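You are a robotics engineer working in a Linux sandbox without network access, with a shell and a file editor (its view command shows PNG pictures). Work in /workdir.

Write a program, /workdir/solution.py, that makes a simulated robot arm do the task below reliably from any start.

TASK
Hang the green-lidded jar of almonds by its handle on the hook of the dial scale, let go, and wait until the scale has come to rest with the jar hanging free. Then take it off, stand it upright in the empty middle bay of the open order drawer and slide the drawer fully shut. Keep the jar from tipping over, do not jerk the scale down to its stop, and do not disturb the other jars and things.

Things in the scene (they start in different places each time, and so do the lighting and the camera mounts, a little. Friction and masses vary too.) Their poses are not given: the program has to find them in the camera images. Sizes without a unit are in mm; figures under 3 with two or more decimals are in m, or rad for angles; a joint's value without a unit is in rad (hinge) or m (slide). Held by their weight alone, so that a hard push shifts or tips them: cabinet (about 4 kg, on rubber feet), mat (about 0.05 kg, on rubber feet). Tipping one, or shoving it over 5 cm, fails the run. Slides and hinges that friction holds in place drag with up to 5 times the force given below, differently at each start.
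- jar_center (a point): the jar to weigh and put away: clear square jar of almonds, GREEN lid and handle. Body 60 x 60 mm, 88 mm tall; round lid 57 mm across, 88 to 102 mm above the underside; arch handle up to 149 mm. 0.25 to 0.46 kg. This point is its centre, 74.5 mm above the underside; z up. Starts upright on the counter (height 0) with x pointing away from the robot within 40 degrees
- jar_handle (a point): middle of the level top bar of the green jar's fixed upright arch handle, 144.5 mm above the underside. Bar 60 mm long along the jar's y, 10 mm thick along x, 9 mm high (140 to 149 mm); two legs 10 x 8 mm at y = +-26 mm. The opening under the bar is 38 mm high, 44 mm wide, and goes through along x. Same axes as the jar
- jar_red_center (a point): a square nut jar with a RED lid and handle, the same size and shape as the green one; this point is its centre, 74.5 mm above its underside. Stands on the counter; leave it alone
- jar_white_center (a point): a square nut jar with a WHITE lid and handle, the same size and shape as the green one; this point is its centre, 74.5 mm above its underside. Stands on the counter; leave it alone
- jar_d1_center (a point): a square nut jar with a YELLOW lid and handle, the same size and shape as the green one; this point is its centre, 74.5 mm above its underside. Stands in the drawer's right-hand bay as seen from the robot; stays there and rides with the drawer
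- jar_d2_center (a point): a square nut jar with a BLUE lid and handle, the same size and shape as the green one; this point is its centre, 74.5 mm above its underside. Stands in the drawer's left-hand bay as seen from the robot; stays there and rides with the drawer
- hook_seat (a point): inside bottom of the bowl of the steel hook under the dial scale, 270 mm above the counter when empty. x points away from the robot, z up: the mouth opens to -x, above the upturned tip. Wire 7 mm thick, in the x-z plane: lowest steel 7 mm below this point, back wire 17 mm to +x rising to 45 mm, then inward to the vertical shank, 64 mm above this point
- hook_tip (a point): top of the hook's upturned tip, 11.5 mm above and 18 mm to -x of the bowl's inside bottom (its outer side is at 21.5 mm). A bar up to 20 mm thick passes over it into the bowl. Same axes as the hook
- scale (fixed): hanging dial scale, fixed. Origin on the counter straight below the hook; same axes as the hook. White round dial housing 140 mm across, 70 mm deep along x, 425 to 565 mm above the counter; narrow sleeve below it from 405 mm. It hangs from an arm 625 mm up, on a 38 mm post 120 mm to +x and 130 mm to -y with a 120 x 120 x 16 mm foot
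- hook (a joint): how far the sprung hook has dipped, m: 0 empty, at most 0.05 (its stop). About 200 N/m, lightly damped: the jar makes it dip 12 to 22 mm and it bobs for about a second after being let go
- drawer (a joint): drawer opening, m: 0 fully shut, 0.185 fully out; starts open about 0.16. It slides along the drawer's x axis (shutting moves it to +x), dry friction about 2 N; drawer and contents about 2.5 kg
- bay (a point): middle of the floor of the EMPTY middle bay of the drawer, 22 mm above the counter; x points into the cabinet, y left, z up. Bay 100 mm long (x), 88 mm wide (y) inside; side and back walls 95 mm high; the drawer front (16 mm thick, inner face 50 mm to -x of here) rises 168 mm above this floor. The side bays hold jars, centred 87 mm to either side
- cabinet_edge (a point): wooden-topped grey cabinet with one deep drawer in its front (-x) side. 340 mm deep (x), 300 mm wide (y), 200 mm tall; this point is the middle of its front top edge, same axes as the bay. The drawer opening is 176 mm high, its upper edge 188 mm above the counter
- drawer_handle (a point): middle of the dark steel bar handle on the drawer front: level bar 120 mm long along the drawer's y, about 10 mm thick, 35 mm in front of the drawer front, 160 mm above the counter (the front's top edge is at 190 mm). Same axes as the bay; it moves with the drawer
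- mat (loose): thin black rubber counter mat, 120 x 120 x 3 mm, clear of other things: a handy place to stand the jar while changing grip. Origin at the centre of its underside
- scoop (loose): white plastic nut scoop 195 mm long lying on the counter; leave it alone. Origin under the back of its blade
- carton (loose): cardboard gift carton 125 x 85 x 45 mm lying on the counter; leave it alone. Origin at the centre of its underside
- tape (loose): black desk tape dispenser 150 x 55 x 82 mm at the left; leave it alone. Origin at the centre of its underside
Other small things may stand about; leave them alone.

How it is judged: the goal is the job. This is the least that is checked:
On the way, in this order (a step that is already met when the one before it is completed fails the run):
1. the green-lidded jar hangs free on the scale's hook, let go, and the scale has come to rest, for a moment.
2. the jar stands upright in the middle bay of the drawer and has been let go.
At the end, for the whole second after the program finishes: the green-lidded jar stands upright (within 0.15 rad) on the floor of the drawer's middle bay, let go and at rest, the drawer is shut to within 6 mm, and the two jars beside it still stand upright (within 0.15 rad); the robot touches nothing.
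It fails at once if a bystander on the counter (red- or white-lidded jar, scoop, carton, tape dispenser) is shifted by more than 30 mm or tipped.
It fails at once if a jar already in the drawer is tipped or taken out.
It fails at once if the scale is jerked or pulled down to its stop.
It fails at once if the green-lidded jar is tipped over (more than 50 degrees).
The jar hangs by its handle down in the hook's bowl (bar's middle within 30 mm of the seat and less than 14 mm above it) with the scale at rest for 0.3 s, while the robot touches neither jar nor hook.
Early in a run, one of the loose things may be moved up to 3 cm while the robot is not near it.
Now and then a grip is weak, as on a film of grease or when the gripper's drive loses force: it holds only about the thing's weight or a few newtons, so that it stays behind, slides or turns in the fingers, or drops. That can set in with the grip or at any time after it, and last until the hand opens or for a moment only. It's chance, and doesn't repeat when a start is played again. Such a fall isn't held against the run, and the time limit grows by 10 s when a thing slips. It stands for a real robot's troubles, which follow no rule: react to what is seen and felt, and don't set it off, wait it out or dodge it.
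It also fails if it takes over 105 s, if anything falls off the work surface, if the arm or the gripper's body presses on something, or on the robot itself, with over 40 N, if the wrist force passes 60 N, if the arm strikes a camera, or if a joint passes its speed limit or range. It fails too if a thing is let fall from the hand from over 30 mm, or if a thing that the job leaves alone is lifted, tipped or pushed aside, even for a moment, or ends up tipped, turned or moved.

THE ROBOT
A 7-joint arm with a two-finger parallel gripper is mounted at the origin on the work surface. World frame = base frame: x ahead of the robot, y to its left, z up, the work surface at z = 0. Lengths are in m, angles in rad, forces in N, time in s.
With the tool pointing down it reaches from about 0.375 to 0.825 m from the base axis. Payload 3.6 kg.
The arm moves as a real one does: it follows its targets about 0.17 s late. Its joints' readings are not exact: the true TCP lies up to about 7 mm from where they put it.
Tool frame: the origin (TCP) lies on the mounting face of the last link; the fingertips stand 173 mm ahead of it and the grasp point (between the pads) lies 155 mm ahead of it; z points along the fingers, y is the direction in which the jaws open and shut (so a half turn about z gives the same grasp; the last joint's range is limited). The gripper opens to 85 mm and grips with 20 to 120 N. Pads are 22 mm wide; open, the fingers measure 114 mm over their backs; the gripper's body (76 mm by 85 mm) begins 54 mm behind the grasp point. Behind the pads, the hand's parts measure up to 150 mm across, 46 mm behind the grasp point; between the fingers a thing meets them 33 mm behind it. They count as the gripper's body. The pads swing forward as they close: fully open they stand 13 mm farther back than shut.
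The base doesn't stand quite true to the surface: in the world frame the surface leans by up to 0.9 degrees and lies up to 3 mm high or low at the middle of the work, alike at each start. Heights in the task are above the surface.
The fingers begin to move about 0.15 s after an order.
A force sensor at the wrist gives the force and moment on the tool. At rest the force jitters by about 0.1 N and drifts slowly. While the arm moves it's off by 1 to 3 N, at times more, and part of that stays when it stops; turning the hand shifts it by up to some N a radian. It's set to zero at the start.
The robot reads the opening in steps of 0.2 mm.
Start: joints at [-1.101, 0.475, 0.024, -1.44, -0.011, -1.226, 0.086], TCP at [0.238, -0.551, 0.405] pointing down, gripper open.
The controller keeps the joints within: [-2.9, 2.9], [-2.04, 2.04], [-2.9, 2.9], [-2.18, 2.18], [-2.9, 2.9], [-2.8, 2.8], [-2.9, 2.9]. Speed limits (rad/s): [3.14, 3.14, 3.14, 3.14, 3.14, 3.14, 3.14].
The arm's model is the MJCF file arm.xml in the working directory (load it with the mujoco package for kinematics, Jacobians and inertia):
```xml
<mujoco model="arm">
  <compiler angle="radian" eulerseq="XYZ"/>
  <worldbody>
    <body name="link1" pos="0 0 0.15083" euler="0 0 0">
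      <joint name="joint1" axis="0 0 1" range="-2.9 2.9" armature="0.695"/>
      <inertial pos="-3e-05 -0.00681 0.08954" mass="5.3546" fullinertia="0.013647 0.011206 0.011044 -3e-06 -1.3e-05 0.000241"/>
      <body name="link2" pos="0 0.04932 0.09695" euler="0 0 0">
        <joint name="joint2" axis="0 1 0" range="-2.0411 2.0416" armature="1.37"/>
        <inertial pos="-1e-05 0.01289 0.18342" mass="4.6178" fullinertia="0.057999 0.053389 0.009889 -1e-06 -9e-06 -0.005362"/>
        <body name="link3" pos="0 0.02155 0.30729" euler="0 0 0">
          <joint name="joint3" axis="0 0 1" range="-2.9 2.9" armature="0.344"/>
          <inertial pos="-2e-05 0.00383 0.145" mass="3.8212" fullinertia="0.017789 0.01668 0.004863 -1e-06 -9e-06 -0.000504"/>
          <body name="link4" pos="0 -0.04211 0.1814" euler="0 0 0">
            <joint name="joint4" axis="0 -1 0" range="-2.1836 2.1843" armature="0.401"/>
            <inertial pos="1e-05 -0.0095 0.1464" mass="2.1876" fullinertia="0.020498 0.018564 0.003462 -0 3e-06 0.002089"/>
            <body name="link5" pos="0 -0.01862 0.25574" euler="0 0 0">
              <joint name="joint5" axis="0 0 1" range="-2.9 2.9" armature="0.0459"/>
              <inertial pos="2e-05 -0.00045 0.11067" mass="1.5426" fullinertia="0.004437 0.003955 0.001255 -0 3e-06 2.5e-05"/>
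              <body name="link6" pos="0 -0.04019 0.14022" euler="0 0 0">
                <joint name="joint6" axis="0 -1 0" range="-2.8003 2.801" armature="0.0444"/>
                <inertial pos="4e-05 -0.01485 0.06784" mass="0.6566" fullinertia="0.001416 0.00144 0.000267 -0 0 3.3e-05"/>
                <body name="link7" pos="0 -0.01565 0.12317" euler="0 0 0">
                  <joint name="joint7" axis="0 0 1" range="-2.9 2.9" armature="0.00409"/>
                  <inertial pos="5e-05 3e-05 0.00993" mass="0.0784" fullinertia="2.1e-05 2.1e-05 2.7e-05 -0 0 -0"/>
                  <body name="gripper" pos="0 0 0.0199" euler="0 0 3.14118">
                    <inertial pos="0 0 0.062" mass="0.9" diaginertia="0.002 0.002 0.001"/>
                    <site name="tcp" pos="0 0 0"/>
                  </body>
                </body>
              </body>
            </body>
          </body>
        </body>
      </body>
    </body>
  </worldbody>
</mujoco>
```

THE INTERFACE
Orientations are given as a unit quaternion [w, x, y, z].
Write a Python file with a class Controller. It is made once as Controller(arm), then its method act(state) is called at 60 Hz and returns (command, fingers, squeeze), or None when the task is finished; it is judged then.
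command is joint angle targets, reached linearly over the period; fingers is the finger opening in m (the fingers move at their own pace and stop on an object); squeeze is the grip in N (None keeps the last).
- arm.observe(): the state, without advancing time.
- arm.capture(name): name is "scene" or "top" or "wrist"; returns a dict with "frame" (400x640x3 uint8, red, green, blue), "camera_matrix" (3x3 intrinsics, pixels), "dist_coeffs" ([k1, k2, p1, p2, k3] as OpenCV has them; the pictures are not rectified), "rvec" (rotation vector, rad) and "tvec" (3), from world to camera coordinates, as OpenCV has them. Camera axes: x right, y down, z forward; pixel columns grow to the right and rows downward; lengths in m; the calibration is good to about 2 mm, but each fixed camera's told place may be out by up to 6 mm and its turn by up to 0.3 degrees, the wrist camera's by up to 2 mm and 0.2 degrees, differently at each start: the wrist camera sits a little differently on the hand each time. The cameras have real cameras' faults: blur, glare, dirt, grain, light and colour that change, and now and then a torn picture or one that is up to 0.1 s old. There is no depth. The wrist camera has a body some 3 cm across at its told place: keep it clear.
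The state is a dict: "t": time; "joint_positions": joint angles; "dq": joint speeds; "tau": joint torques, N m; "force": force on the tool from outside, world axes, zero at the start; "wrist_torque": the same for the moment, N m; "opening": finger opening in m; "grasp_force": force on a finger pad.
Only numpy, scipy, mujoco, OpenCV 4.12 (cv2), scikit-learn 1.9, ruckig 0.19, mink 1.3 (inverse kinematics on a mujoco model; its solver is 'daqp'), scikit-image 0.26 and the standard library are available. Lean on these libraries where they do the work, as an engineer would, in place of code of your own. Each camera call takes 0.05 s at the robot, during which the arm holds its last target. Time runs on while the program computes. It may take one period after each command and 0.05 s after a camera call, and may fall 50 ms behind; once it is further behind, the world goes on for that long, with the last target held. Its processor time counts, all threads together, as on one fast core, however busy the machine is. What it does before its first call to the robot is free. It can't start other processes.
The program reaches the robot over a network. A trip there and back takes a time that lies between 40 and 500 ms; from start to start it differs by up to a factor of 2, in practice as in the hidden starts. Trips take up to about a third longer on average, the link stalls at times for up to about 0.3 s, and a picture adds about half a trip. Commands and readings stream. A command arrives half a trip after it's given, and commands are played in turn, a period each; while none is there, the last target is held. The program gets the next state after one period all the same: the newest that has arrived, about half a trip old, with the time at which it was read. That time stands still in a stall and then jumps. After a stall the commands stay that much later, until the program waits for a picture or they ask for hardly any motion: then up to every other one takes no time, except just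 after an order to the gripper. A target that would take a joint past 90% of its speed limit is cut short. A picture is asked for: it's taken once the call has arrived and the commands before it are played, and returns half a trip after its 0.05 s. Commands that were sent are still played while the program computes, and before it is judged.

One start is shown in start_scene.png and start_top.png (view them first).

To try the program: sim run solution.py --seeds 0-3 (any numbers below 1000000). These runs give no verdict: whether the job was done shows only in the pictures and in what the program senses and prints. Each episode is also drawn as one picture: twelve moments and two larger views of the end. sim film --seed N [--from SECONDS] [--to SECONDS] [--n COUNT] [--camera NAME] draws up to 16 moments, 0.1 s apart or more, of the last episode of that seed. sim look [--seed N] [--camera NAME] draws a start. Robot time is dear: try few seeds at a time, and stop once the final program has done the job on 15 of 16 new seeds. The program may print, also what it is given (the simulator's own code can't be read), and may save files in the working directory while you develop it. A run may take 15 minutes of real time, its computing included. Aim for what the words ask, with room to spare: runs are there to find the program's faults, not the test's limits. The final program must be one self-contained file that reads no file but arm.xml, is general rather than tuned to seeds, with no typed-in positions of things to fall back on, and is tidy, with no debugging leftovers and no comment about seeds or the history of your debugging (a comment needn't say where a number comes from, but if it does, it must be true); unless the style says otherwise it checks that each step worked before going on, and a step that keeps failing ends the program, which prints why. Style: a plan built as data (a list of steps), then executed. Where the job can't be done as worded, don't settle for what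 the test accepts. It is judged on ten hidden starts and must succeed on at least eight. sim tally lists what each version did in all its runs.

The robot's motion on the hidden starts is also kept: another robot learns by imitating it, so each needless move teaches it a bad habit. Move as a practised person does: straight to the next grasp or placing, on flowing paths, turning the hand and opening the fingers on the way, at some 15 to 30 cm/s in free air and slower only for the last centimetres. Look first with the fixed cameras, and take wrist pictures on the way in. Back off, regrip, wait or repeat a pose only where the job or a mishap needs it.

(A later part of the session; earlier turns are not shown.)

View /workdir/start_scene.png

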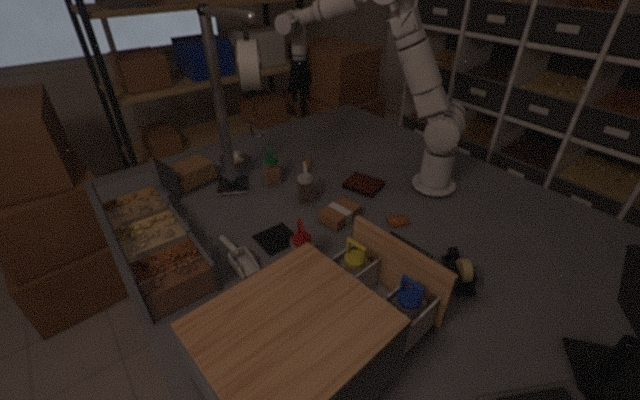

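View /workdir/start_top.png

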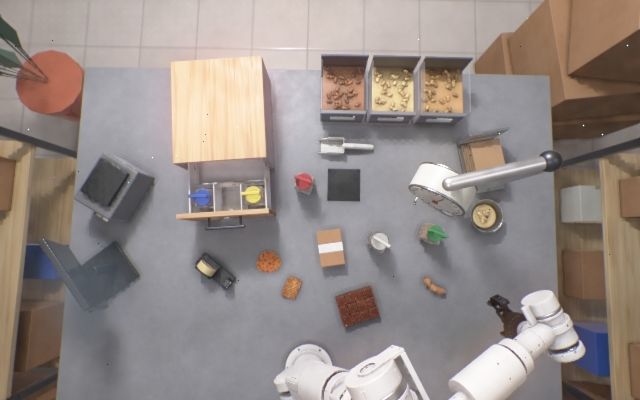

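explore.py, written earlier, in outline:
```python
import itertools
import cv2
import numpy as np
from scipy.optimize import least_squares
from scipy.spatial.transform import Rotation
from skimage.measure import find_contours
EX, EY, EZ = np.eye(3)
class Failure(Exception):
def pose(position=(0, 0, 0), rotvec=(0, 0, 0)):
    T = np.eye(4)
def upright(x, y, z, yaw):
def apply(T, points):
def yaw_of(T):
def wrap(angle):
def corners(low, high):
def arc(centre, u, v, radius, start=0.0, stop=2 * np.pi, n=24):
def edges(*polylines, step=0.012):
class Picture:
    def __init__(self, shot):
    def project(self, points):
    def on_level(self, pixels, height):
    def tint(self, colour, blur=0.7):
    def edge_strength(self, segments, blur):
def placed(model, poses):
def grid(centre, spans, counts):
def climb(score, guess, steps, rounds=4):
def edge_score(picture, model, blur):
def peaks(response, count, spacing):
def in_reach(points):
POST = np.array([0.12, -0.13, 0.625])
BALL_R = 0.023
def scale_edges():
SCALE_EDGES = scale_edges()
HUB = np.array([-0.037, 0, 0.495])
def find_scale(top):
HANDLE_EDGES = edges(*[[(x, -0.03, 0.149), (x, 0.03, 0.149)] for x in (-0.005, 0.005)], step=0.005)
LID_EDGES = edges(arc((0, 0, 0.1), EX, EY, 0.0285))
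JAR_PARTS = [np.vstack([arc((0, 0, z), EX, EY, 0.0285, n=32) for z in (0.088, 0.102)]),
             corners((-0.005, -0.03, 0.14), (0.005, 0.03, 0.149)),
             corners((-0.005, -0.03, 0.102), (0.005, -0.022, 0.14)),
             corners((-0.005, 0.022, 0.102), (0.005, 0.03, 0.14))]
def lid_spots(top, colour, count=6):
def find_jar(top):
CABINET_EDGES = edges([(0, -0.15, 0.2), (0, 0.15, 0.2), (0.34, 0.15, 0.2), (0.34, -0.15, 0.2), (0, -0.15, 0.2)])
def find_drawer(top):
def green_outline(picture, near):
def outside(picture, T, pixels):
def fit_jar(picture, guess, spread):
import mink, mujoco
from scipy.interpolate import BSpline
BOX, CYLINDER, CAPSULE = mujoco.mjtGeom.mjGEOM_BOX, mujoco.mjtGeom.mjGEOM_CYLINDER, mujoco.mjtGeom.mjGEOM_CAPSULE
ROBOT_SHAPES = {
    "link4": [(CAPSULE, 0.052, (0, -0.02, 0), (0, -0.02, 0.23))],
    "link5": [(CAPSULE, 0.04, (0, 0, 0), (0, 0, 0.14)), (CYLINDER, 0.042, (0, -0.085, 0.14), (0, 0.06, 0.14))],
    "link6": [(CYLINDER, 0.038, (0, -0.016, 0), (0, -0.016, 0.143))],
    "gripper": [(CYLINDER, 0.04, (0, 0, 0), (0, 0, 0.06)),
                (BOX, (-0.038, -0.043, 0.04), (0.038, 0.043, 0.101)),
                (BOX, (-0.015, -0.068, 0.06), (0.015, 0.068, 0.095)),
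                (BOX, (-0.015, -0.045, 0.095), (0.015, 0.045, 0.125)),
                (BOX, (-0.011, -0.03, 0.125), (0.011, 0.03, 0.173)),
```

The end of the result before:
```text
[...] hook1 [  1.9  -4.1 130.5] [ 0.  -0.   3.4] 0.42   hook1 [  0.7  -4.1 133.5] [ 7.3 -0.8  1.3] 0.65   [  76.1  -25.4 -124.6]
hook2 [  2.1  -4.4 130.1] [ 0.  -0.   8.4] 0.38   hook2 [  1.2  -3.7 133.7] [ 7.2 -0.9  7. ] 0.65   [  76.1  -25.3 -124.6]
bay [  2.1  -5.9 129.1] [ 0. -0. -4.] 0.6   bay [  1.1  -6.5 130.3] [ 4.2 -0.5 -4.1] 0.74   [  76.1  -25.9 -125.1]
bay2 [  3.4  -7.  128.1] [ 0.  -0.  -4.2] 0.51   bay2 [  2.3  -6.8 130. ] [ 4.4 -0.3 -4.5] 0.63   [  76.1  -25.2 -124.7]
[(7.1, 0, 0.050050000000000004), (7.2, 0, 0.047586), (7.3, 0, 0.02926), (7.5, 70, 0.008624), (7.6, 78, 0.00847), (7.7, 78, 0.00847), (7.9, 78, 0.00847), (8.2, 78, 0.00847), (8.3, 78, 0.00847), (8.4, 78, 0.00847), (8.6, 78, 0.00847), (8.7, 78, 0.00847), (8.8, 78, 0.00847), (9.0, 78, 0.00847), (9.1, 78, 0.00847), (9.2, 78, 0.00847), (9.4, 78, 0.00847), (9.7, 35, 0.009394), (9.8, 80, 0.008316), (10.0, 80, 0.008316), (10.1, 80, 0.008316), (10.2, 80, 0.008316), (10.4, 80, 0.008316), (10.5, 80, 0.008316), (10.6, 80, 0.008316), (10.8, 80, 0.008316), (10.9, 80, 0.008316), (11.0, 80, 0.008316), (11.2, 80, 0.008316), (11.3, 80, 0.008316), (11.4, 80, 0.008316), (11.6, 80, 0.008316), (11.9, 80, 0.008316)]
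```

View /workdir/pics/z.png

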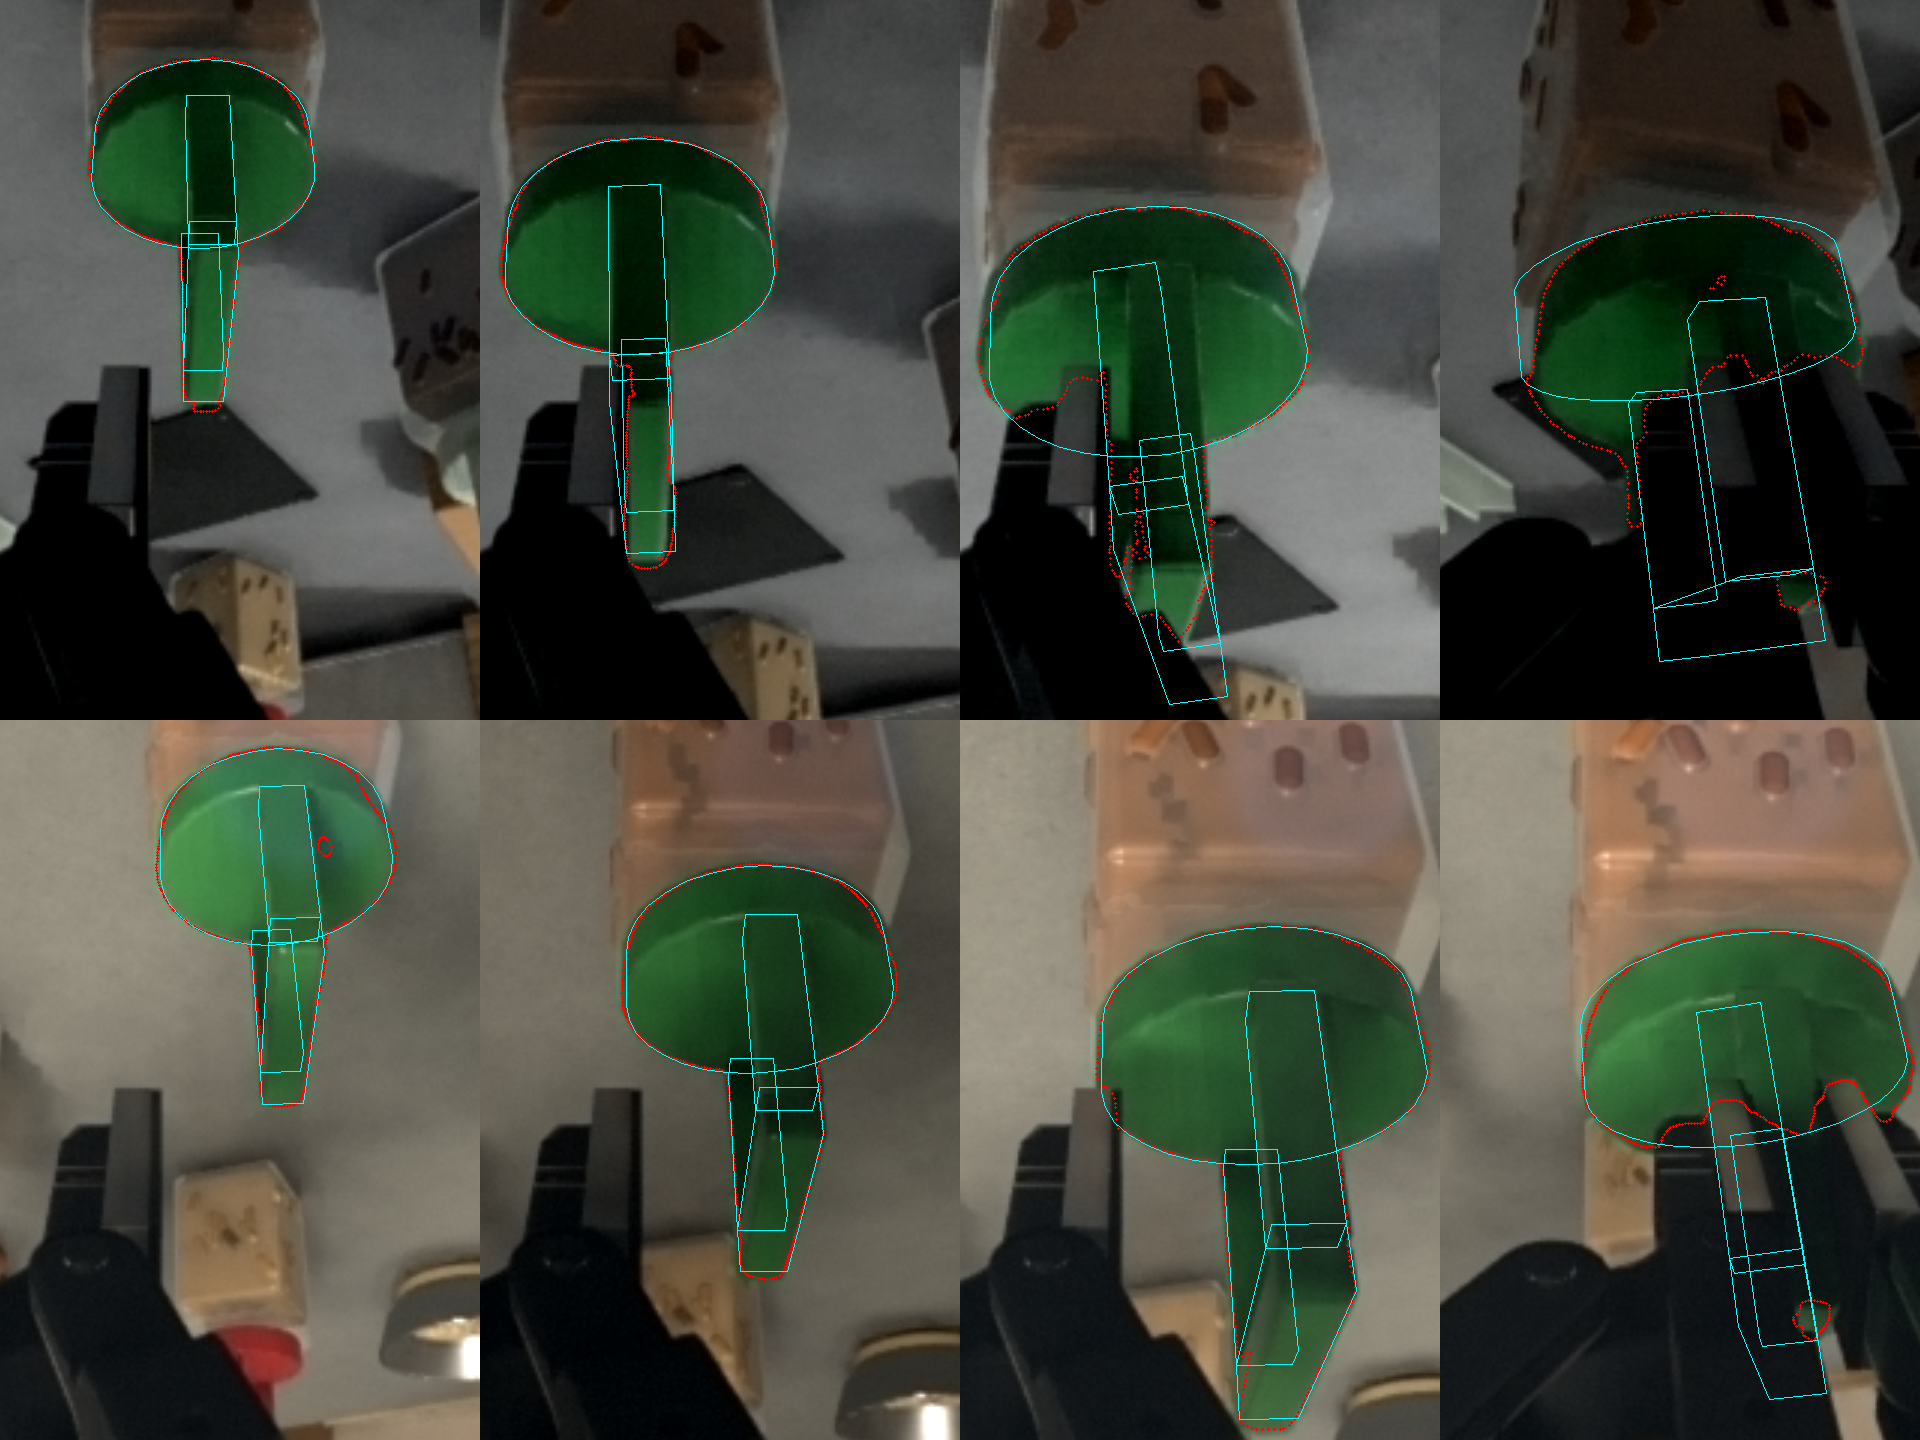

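```bash
cd /workdir; sim film --seed 1 --from 0.8 --to 3.8 --n 16 --camera wrist; cat > t7.py <<'E'
from explore import *
np.set_printoptions(precision=3,suppress=True,linewidth=200)
ims=[]
for tag in '30':
    log,pics,(S,J,C)=pickle.load(open(f'data/e_{tag}.pkl','rb'))
    for n,c,st in pics:
        if not n.startswith('hook'):continue
        P=Picture(c);v,u=np.mgrid[0:900,0:600];pts=np.stack([(u-300)*.00015,0*u,.36-v*.00015],-1)
        im=cv2.remap(c['frame'][...,::-1],P.project(apply(S,pts)).astype(np.float32),None,cv2.INTER_CUBIC)
        im=(255*(im/255)**.6).astype(np.uint8);im[600]=im[:,300]=(0,0,255);ims.append(im)
    if tag=='0':
        for st,c in log:
            if 9.55<st['t']<10.1:print(round(st['t'],2),round(st['grasp_force'],1),st['opening'],st['force'],st['wrist_torque'])
cv2.imwrite('pics/z.png',np.vstack([np.hstack(ims[:3]),np.hstack(ims[3:])]))
E
python t7.py; ls -t pics | head -3
```

View /workdir/pics/z.png

```text
picture: /workdir/pics/part_0_1.png
9.65 77.6 0.00847 [-0.755 -0.437 -3.245] [ 0.58  -0.29   0.018]
9.67 77.3 0.00847 [-0.949 -0.043 -3.38 ] [ 0.592 -0.276 -0.001]
9.68 41.0 0.00924 [-0.714 -0.14  -2.646] [ 0.51  -0.223 -0.001]
9.7 34.6 0.009394 [-0.695 -0.441 -2.757] [ 0.469 -0.251  0.015]
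9.72 28.4 0.009394 [-0.543 -0.388 -2.1  ] [ 0.435 -0.207  0.01 ]
9.73 77.7 0.008316 [ 2.189  1.529 -6.183] [ 1.373 -0.884  0.118]
9.74 81.0 0.008316 [ 0.29   3.373 -5.085] [ 1.555 -0.767 -0.017]
9.77 80.3 0.008316 [-0.682 -0.811 -3.775] [ 0.389 -0.266  0.062]
9.78 80.4 0.008316 [-1.898 -0.285 -3.411] [ 0.386 -0.067 -0.058]
9.8 80.2 0.008316 [-0.17   0.293 -3.655] [ 0.76  -0.406  0.029]
9.82 80.2 0.008316 [-0.48   0.718 -4.226] [ 0.816 -0.418  0.021]
9.83 80.2 0.008316 [-0.595 -0.282 -3.544] [ 0.573 -0.312  0.033]
9.85 80.3 0.008316 [-1.076 -0.452 -3.666] [ 0.537 -0.256 -0.005]
9.87 80.3 0.008316 [-0.781  0.216 -3.905] [ 0.654 -0.321  0.008]
9.88 80.2 0.008316 [-0.367  0.364 -4.06 ] [ 0.7   -0.362  0.011]
9.9 80.2 0.008316 [-0.778  0.024 -4.008] [ 0.627 -0.323 -0.003]
9.92 80.2 0.008316 [-0.886 -0.427 -4.153] [ 0.622 -0.291  0.   ]
9.93 80.2 0.008316 [-0.692 -0.23  -4.706] [ 0.665 -0.345  0.015]
9.95 80.2 0.008316 [-0.51   0.306 -4.697] [ 0.714 -0.362  0.015]
9.97 80.2 0.008316 [-0.47  -0.215 -4.315] [ 0.701 -0.347  0.026]
9.98 80.2 0.008316 [-0.602 -0.045 -4.536] [ 0.675 -0.348  0.   ]
10.0 80.2 0.008316 [-0.912  0.305 -4.429] [ 0.704 -0.335  0.003]
10.02 80.2 0.008316 [-0.986  0.61  -4.79 ] [ 0.761 -0.35  -0.008]
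10.03 80.2 0.008316 [-0.751  0.778 -4.571] [ 0.733 -0.366  0.01 ]
10.05 80.2 0.008316 [-0.286  0.139 -4.577] [ 0.717 -0.364  0.021]
10.07 80.2 0.008316 [-0.528 -0.22  -4.514] [ 0.722 -0.357  0.007]
10.07 80.2 0.008316 [-0.449 -0.232 -5.105] [ 0.723 -0.357  0.001]
z.png
part_0_1.png
z0.png
```

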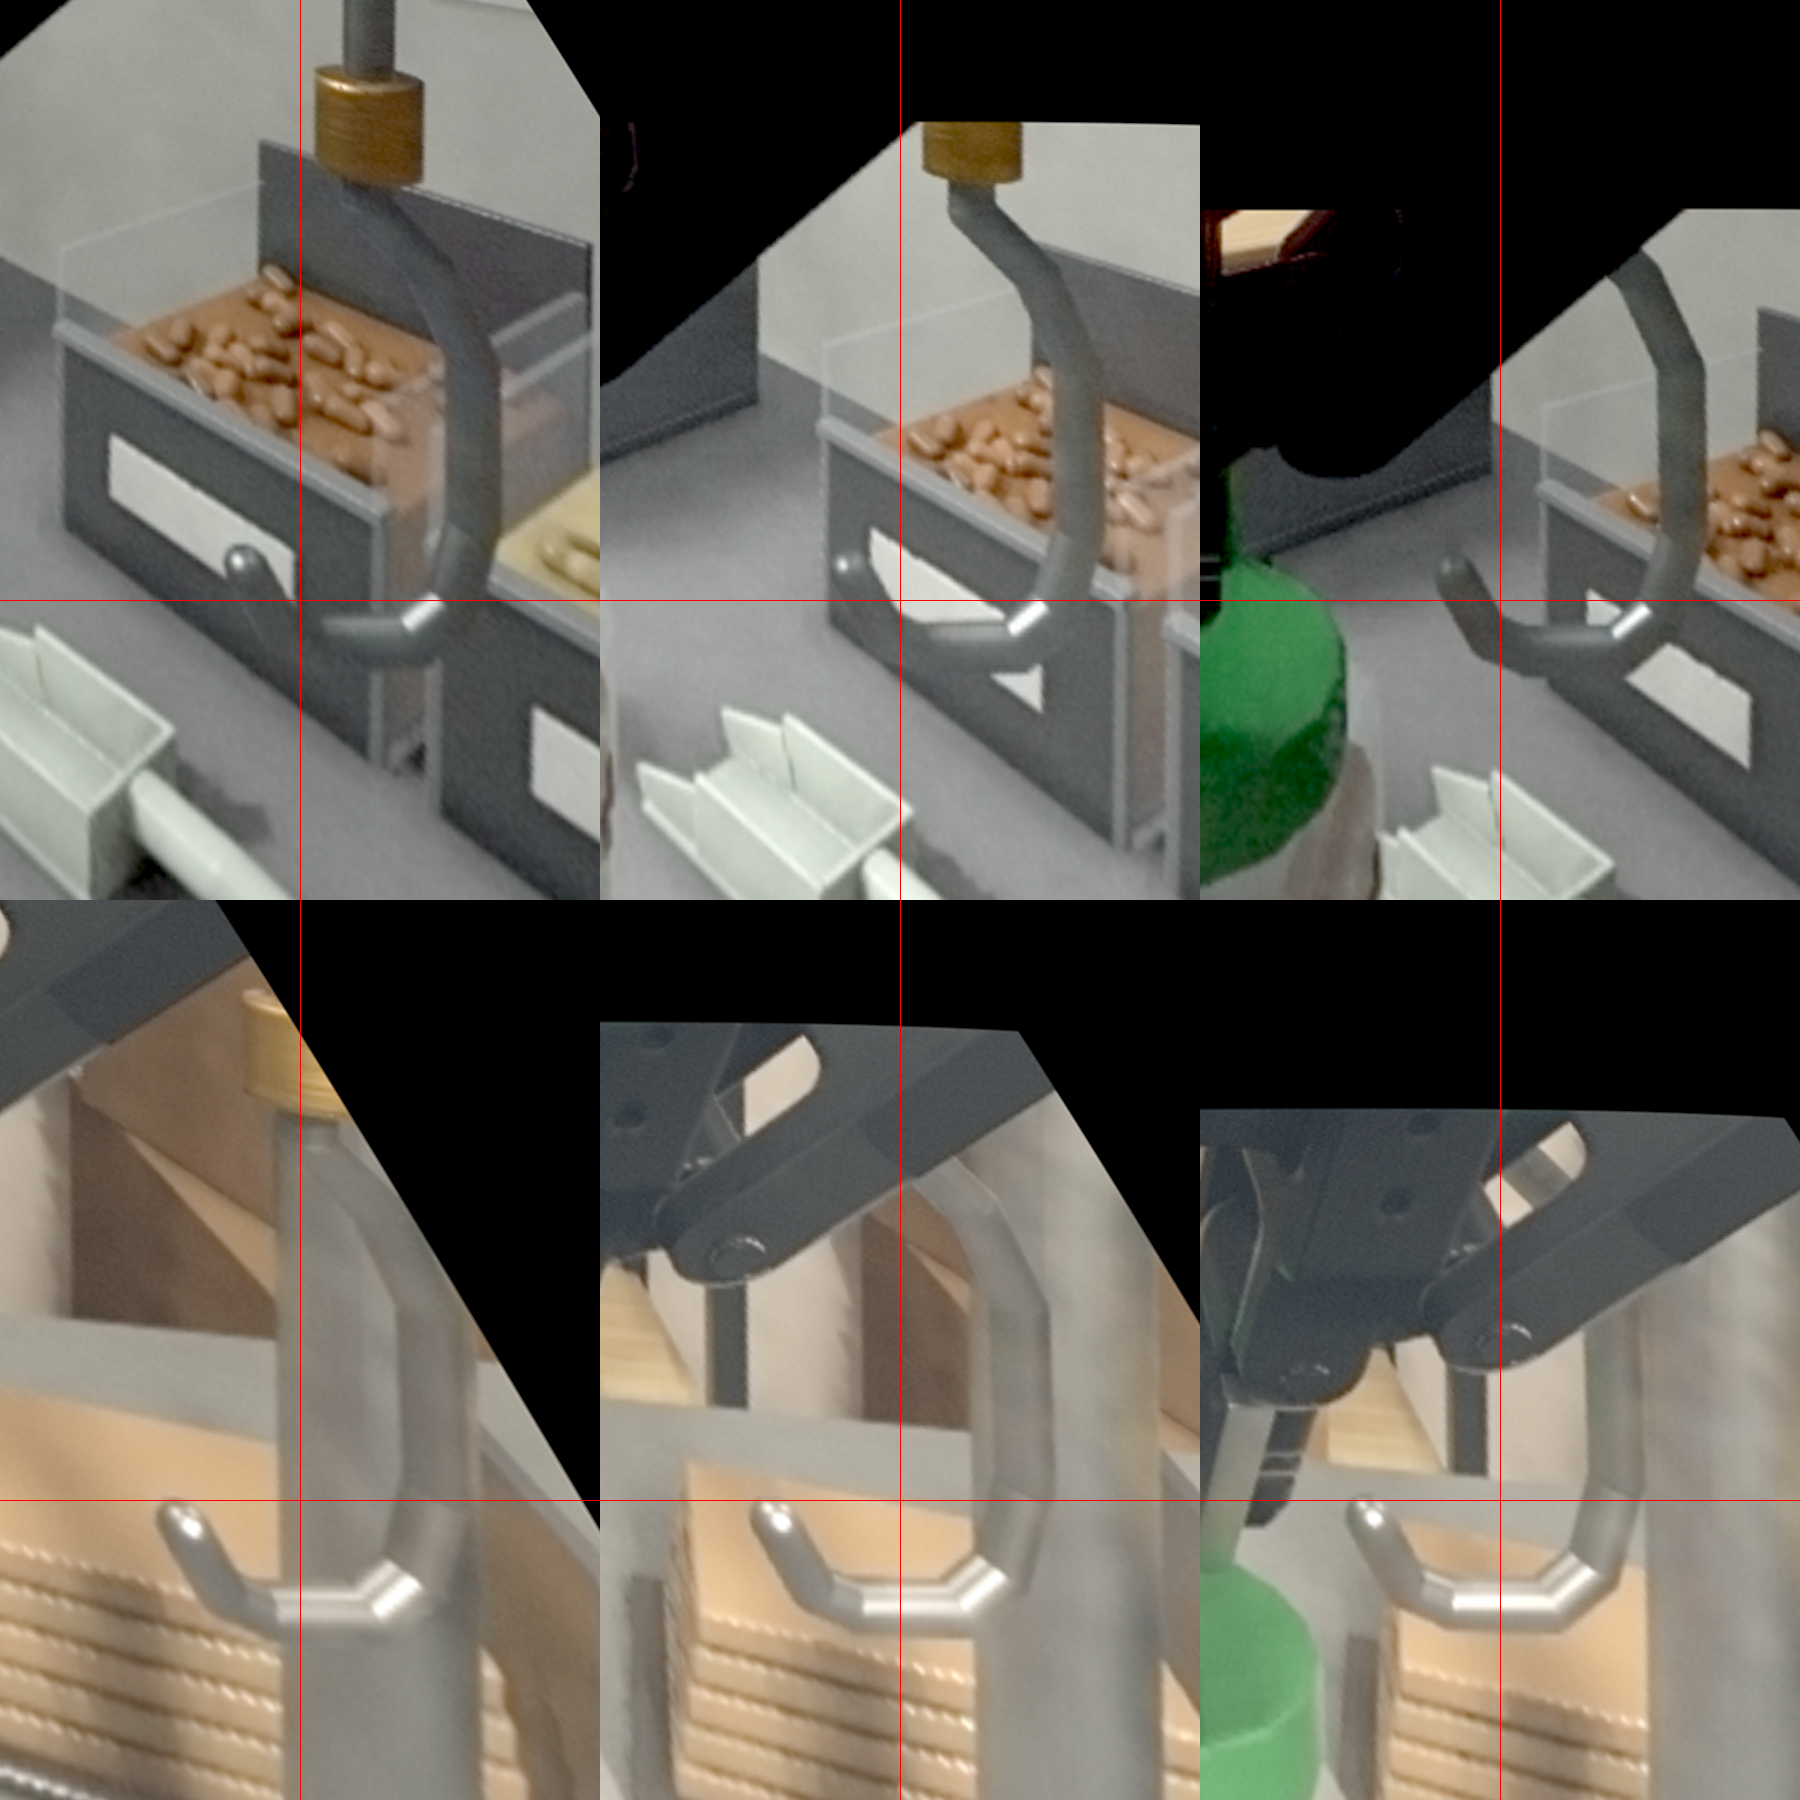

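View /workdir/pics/part_0_1.png

```bash
cd /workdir; cat > t8.py <<'E'
from explore import *
np.set_printoptions(precision=1,suppress=True,linewidth=200)
N=np.array([(-18,8),(-12.4,-1.5),(-5.3,-3.5),(8.4,-3.5),(14.4,1),(17,12),(17,37),(10.5,52),(0,63)])*1e-3
def wire(N,eye):
    seg=edges(np.c_[N[:,0],0*N[:,0],N[:,1]],step=.002)
    n=np.cross(seg[:,1]-seg[:,0],seg.mean(1)-eye);n*=.0035/np.linalg.norm(n,axis=1)[:,None]
    return np.vstack([seg+n[:,None],seg-n[:,None]])
sets=[]
for tag in '30':
    log,pics,(S,J,C)=pickle.load(open(f'data/e_{tag}.pkl','rb'))
    sets.append(([Picture(c) for n,c,st in pics if n.startswith('hook')],S))
def sc(Ps,S,N,blur):
    ms=[wire(N,apply(np.linalg.inv(S@pose(.27*EZ)),P.eye)) for P in Ps]
    return lambda x:np.mean([edge_score(P,m,blur)(x) for P,m in zip(Ps,ms)],0)
X=[]
for Ps,S in sets:
    g=np.r_[S[:2,3],.26,yaw_of(S)];t=grid(g,(.016,.016,.016,0),(17,17,17,1));f=sc(Ps,S,N,1.5);X.append(t[f(t).argmax()])
for it in range(4):
    X=[climb(sc(Ps,S,N,.8),x,(.001,.001,.001,0))[0] for (Ps,S),x in zip(sets,X)]
    for i in range(len(N)):
        for j in (0,1):
            if (i,j) in((0,0),(0,1),(2,1),(3,1),(5,0),(6,0),(8,0)):continue
            c=N[i,j]+np.linspace(-.002,.002,11);s=[]
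            for v in c:
                M=N.copy();M[i,j]=v;s.append(np.mean([sc(Ps,S,M,.8)(x[None]) for (Ps,S),x in zip(sets,X)]))
            N[i,j]=c[np.argmax(s)]
    print((N*1e3).round(1).tolist(),max(s))
ims=[]
for (Ps,S),x in zip(sets,X):
    print('joint',apply(np.linalg.inv(S),x[:3])*1e3)
    for P in Ps:
        y,s=climb(sc([P],S,N,.8),x,(.001,.001,.001,0));print('  ',apply(np.linalg.inv(S),y[:3])*1e3,round(s,2))
        im=cv2.resize(P.rgb[...,::-1].astype(np.uint8),None,fx=3,fy=3,interpolation=cv2.INTER_CUBIC)
        m=wire(N,apply(np.linalg.inv(S@pose(.27*EZ)),P.eye))
        for u in P.project(placed(m,x[None])[0].mean(1)):cv2.circle(im,tuple((u*3+1.5).astype(int)),1,(0,0,255),-1)
        ims.append(im[540:,100:740] if P in sets[0][0] else im[540:,1280:])
cv2.imwrite('pics/z.png',np.vstack([np.hstack(ims[:3]),np.hstack(ims[3:])]))
E
python t8.py
```

View /workdir/pics/z.png

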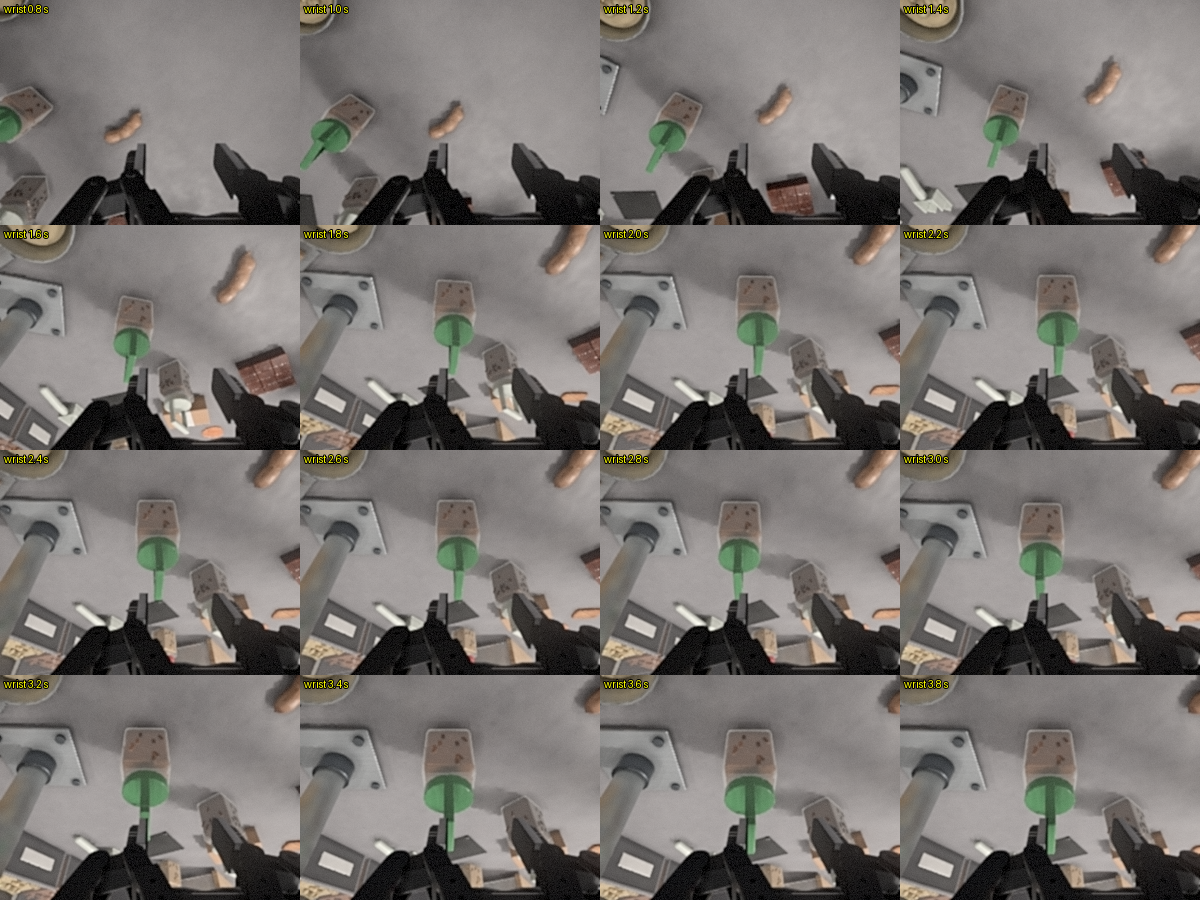

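```text
[[-18.0, 8.0], [-12.0, -1.5], [-7.3, -3.5], [10.0, -3.5], [13.2, -0.2], [17.0, 14.0], [17.0, 38.2], [10.9, 52.0], [0.0, 63.0]] 0.3859391
[[-18.0, 8.0], [-12.4, -1.5], [-8.1, -3.5], [8.8, -3.5], [13.2, -0.2], [17.0, 14.0], [17.0, 38.2], [10.9, 52.0], [0.0, 63.4]] 0.39092308
[[-18.0, 8.0], [-12.4, -1.5], [-8.1, -3.5], [8.8, -3.5], [13.2, 0.2], [17.0, 14.4], [17.0, 38.2], [10.9, 52.0], [0.0, 63.4]] 0.39365494
[[-18.0, 8.0], [-12.4, -1.5], [-8.1, -3.5], [8.8, -3.5], [13.2, 0.2], [17.0, 14.4], [17.0, 38.2], [11.3, 52.0], [0.0, 63.4]] 0.3945563
joint [ 11.3   3.  264.8]
   [ 10.8   2.6 265.3] 0.35
   [ 11.4   3.2 264.6] 0.46
   [ 11.7   3.2 264.5] 0.48
joint [ -4.2   6.9 262.6]
   [ -3.3   6.1 261.8] 0.37
   [ -4.5   7.1 262.9] 0.39
   [ -4.    6.7 262.5] 0.34
```

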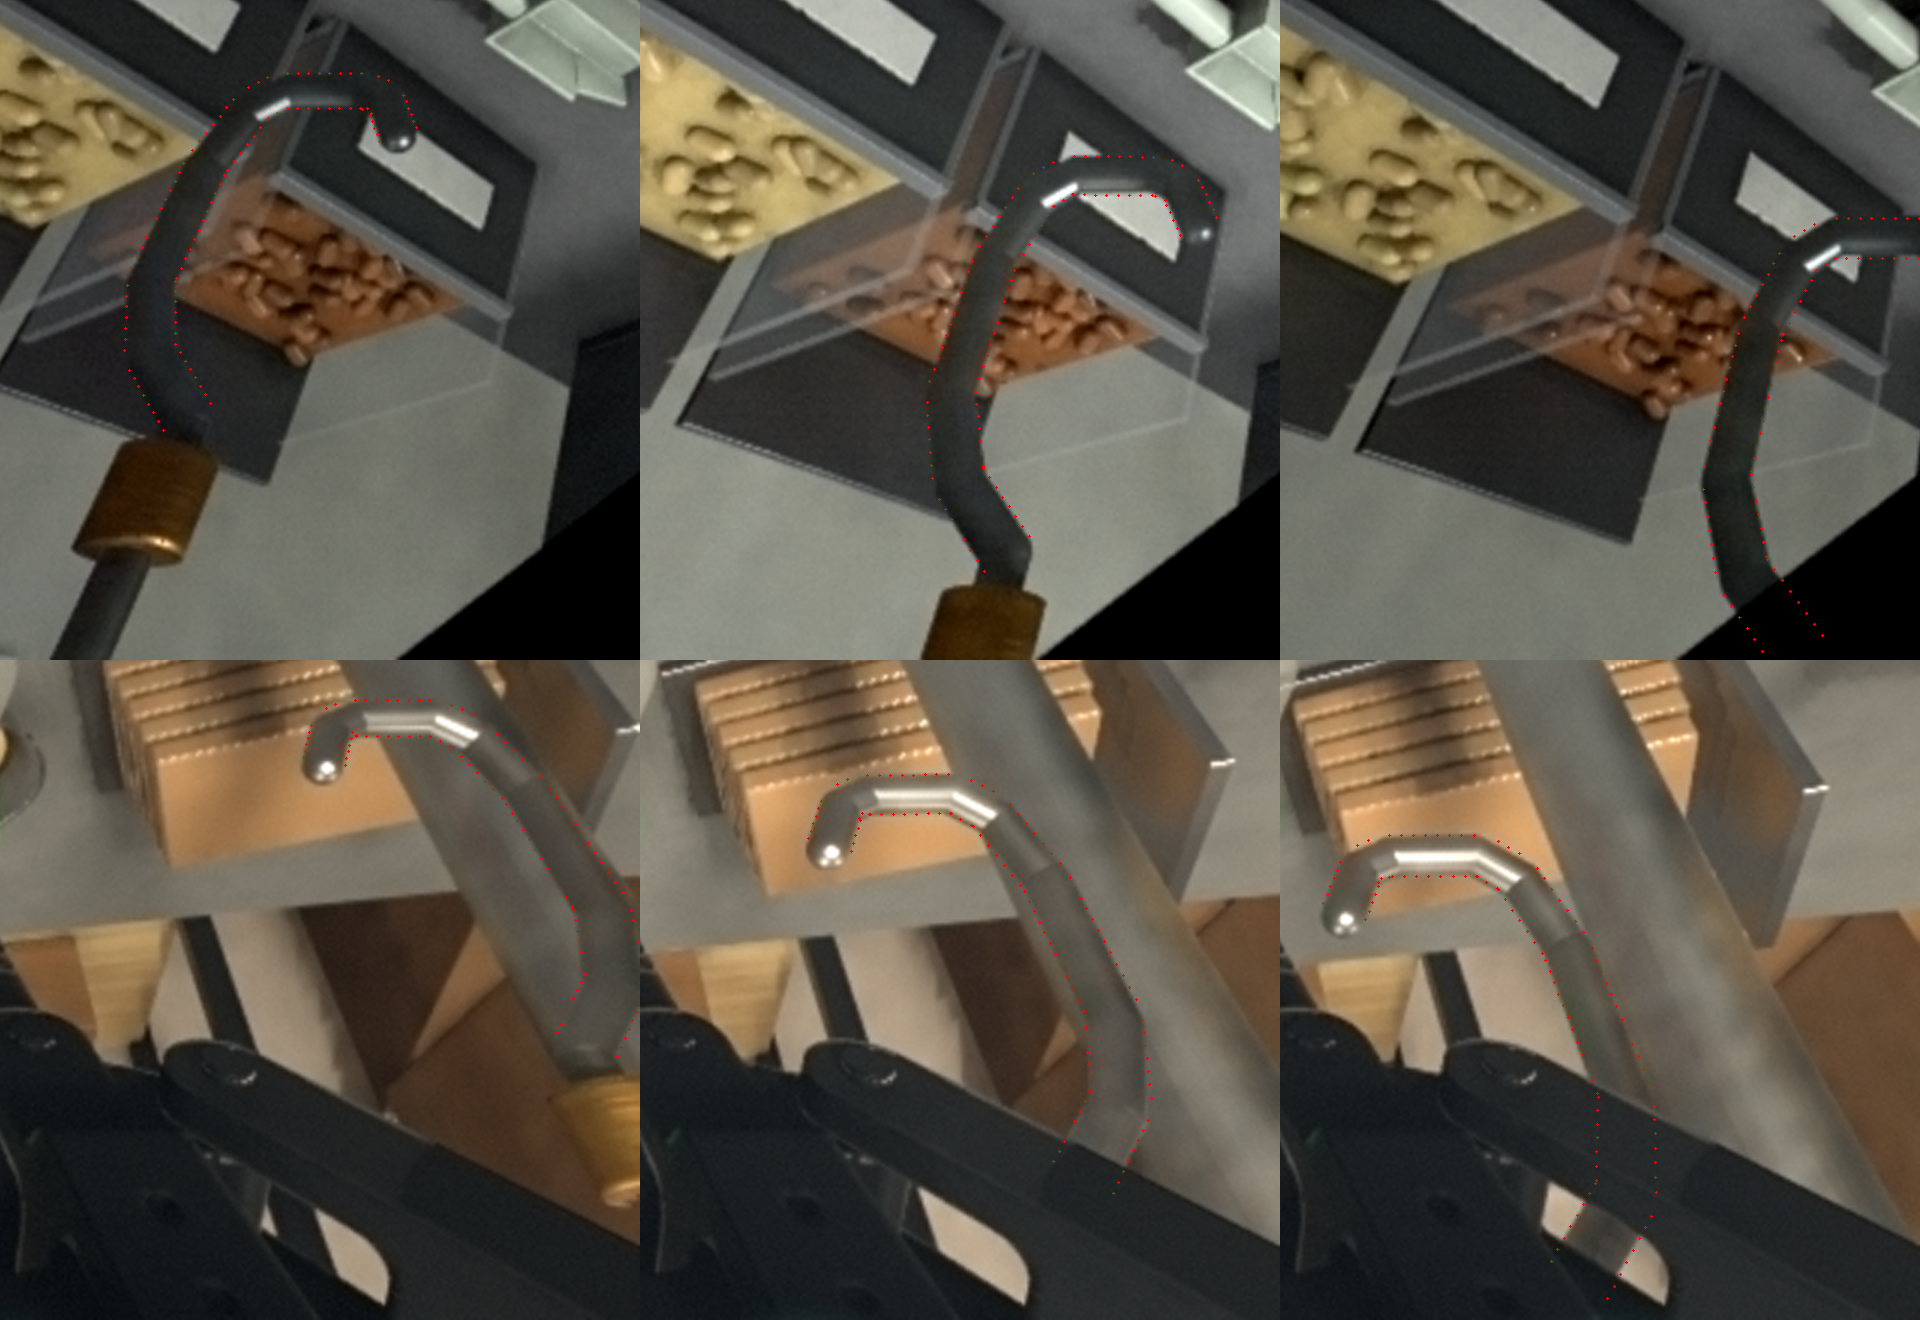

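```bash
cd /workdir; cat > t9.py <<'E'
from explore import *
np.set_printoptions(precision=1,suppress=True,linewidth=200)
def ly(x,z,a,b):return [(x,a,z),(x,b,z)]
def lx(y,z,a,b):return [(a,y,z),(b,y,z)]
def model(p):
    fo,fi,hx,hr,py,b0,b1,d0,d1,cx,fw=p
    return edges(ly(fo,.19,-.15,.15),ly(fi,.19,-.15,.15),ly(hx-hr,.16,-.06,.06),ly(hx+hr,.16,-.06,.06),
     *[lx(s*py+e,.16,-.095,-.075) for s in(1,-1) for e in(-.004,.004)],ly(b0,.117,-.125,.125),ly(b1,.117,-.125,.125),
     *[lx(s*d,.117,-.04,.05) for s in(1,-1) for d in(d0,d1)],ly(cx,.2,-.15,.15),*[lx(s*.15,.2,cx,cx+.15) for s in(1,-1)],*[lx(s*fw,.19,fo,fi) for s in(1,-1)],step=.006)
p=np.array([-.066,-.05,-.101,.005,.045,.05,.053,.044,.047,.11,.15])
ims=[]
for tag in '30':
    log,pics,(S,J,C)=pickle.load(open(f'data/e_{tag}.pkl','rb'))
    Ps=[Picture(c) for n,c,st in pics if n.startswith('bay')]
    def f(p,b):
        m=model(p);return lambda x:np.mean([edge_score(P,m,b)(x) for P in Ps],0)
    g=np.r_[apply(C,(-.11,0,-.006)),yaw_of(C)];t=grid(g,(.016,.016,.008,0),(17,11,5,1));x=t[f(p,2)(t).argmax()];q=p.copy()
    for it in range(3):
        x=climb(f(q,1),x,(.001,.001,.001,.01))[0]
        for j in range(len(q)):
            if j in(0,1):continue
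            c=q[j]+np.linspace(-.006,.006,25)*(.3 if j in(3,5,6,7,8) else 1);q[j]=c[np.argmax([f(np.r_[q[:j],v,q[j+1:]],1)(x[None]) for v in c])]
    print(q*1e3,apply(np.linalg.inv(C),x[:3])*1e3,np.degrees(x[3]-yaw_of(C)))
    for P in Ps:
        im=cv2.resize(P.rgb[...,::-1].astype(np.uint8),None,fx=1.5,fy=1.5,interpolation=cv2.INTER_CUBIC)
        for u in P.project(placed(model(q),x[None])[0].mean(1)):cv2.circle(im,tuple((u*1.5+.75).astype(int)),1,(0,0,255),-1)
        ims.append(im)
cv2.imwrite('pics/z.png',np.vstack([np.hstack(ims[:2]),np.hstack(ims[2:])]))
E
python t9.py
```

View /workdir/pics/z.png

```text
[ -66.   -50.  -100.     5.    50.5   52.3   52.2   44.    47.   105.5  159. ] [-101.3   -1.3   -6.2] 0.35809862195676406
[ -66.   -50.  -101.5    5.6   50.    49.4   49.4   42.9   47.3  111.   145.5] [-121.2   -2.    -3.6] 0.6445775195221759
```

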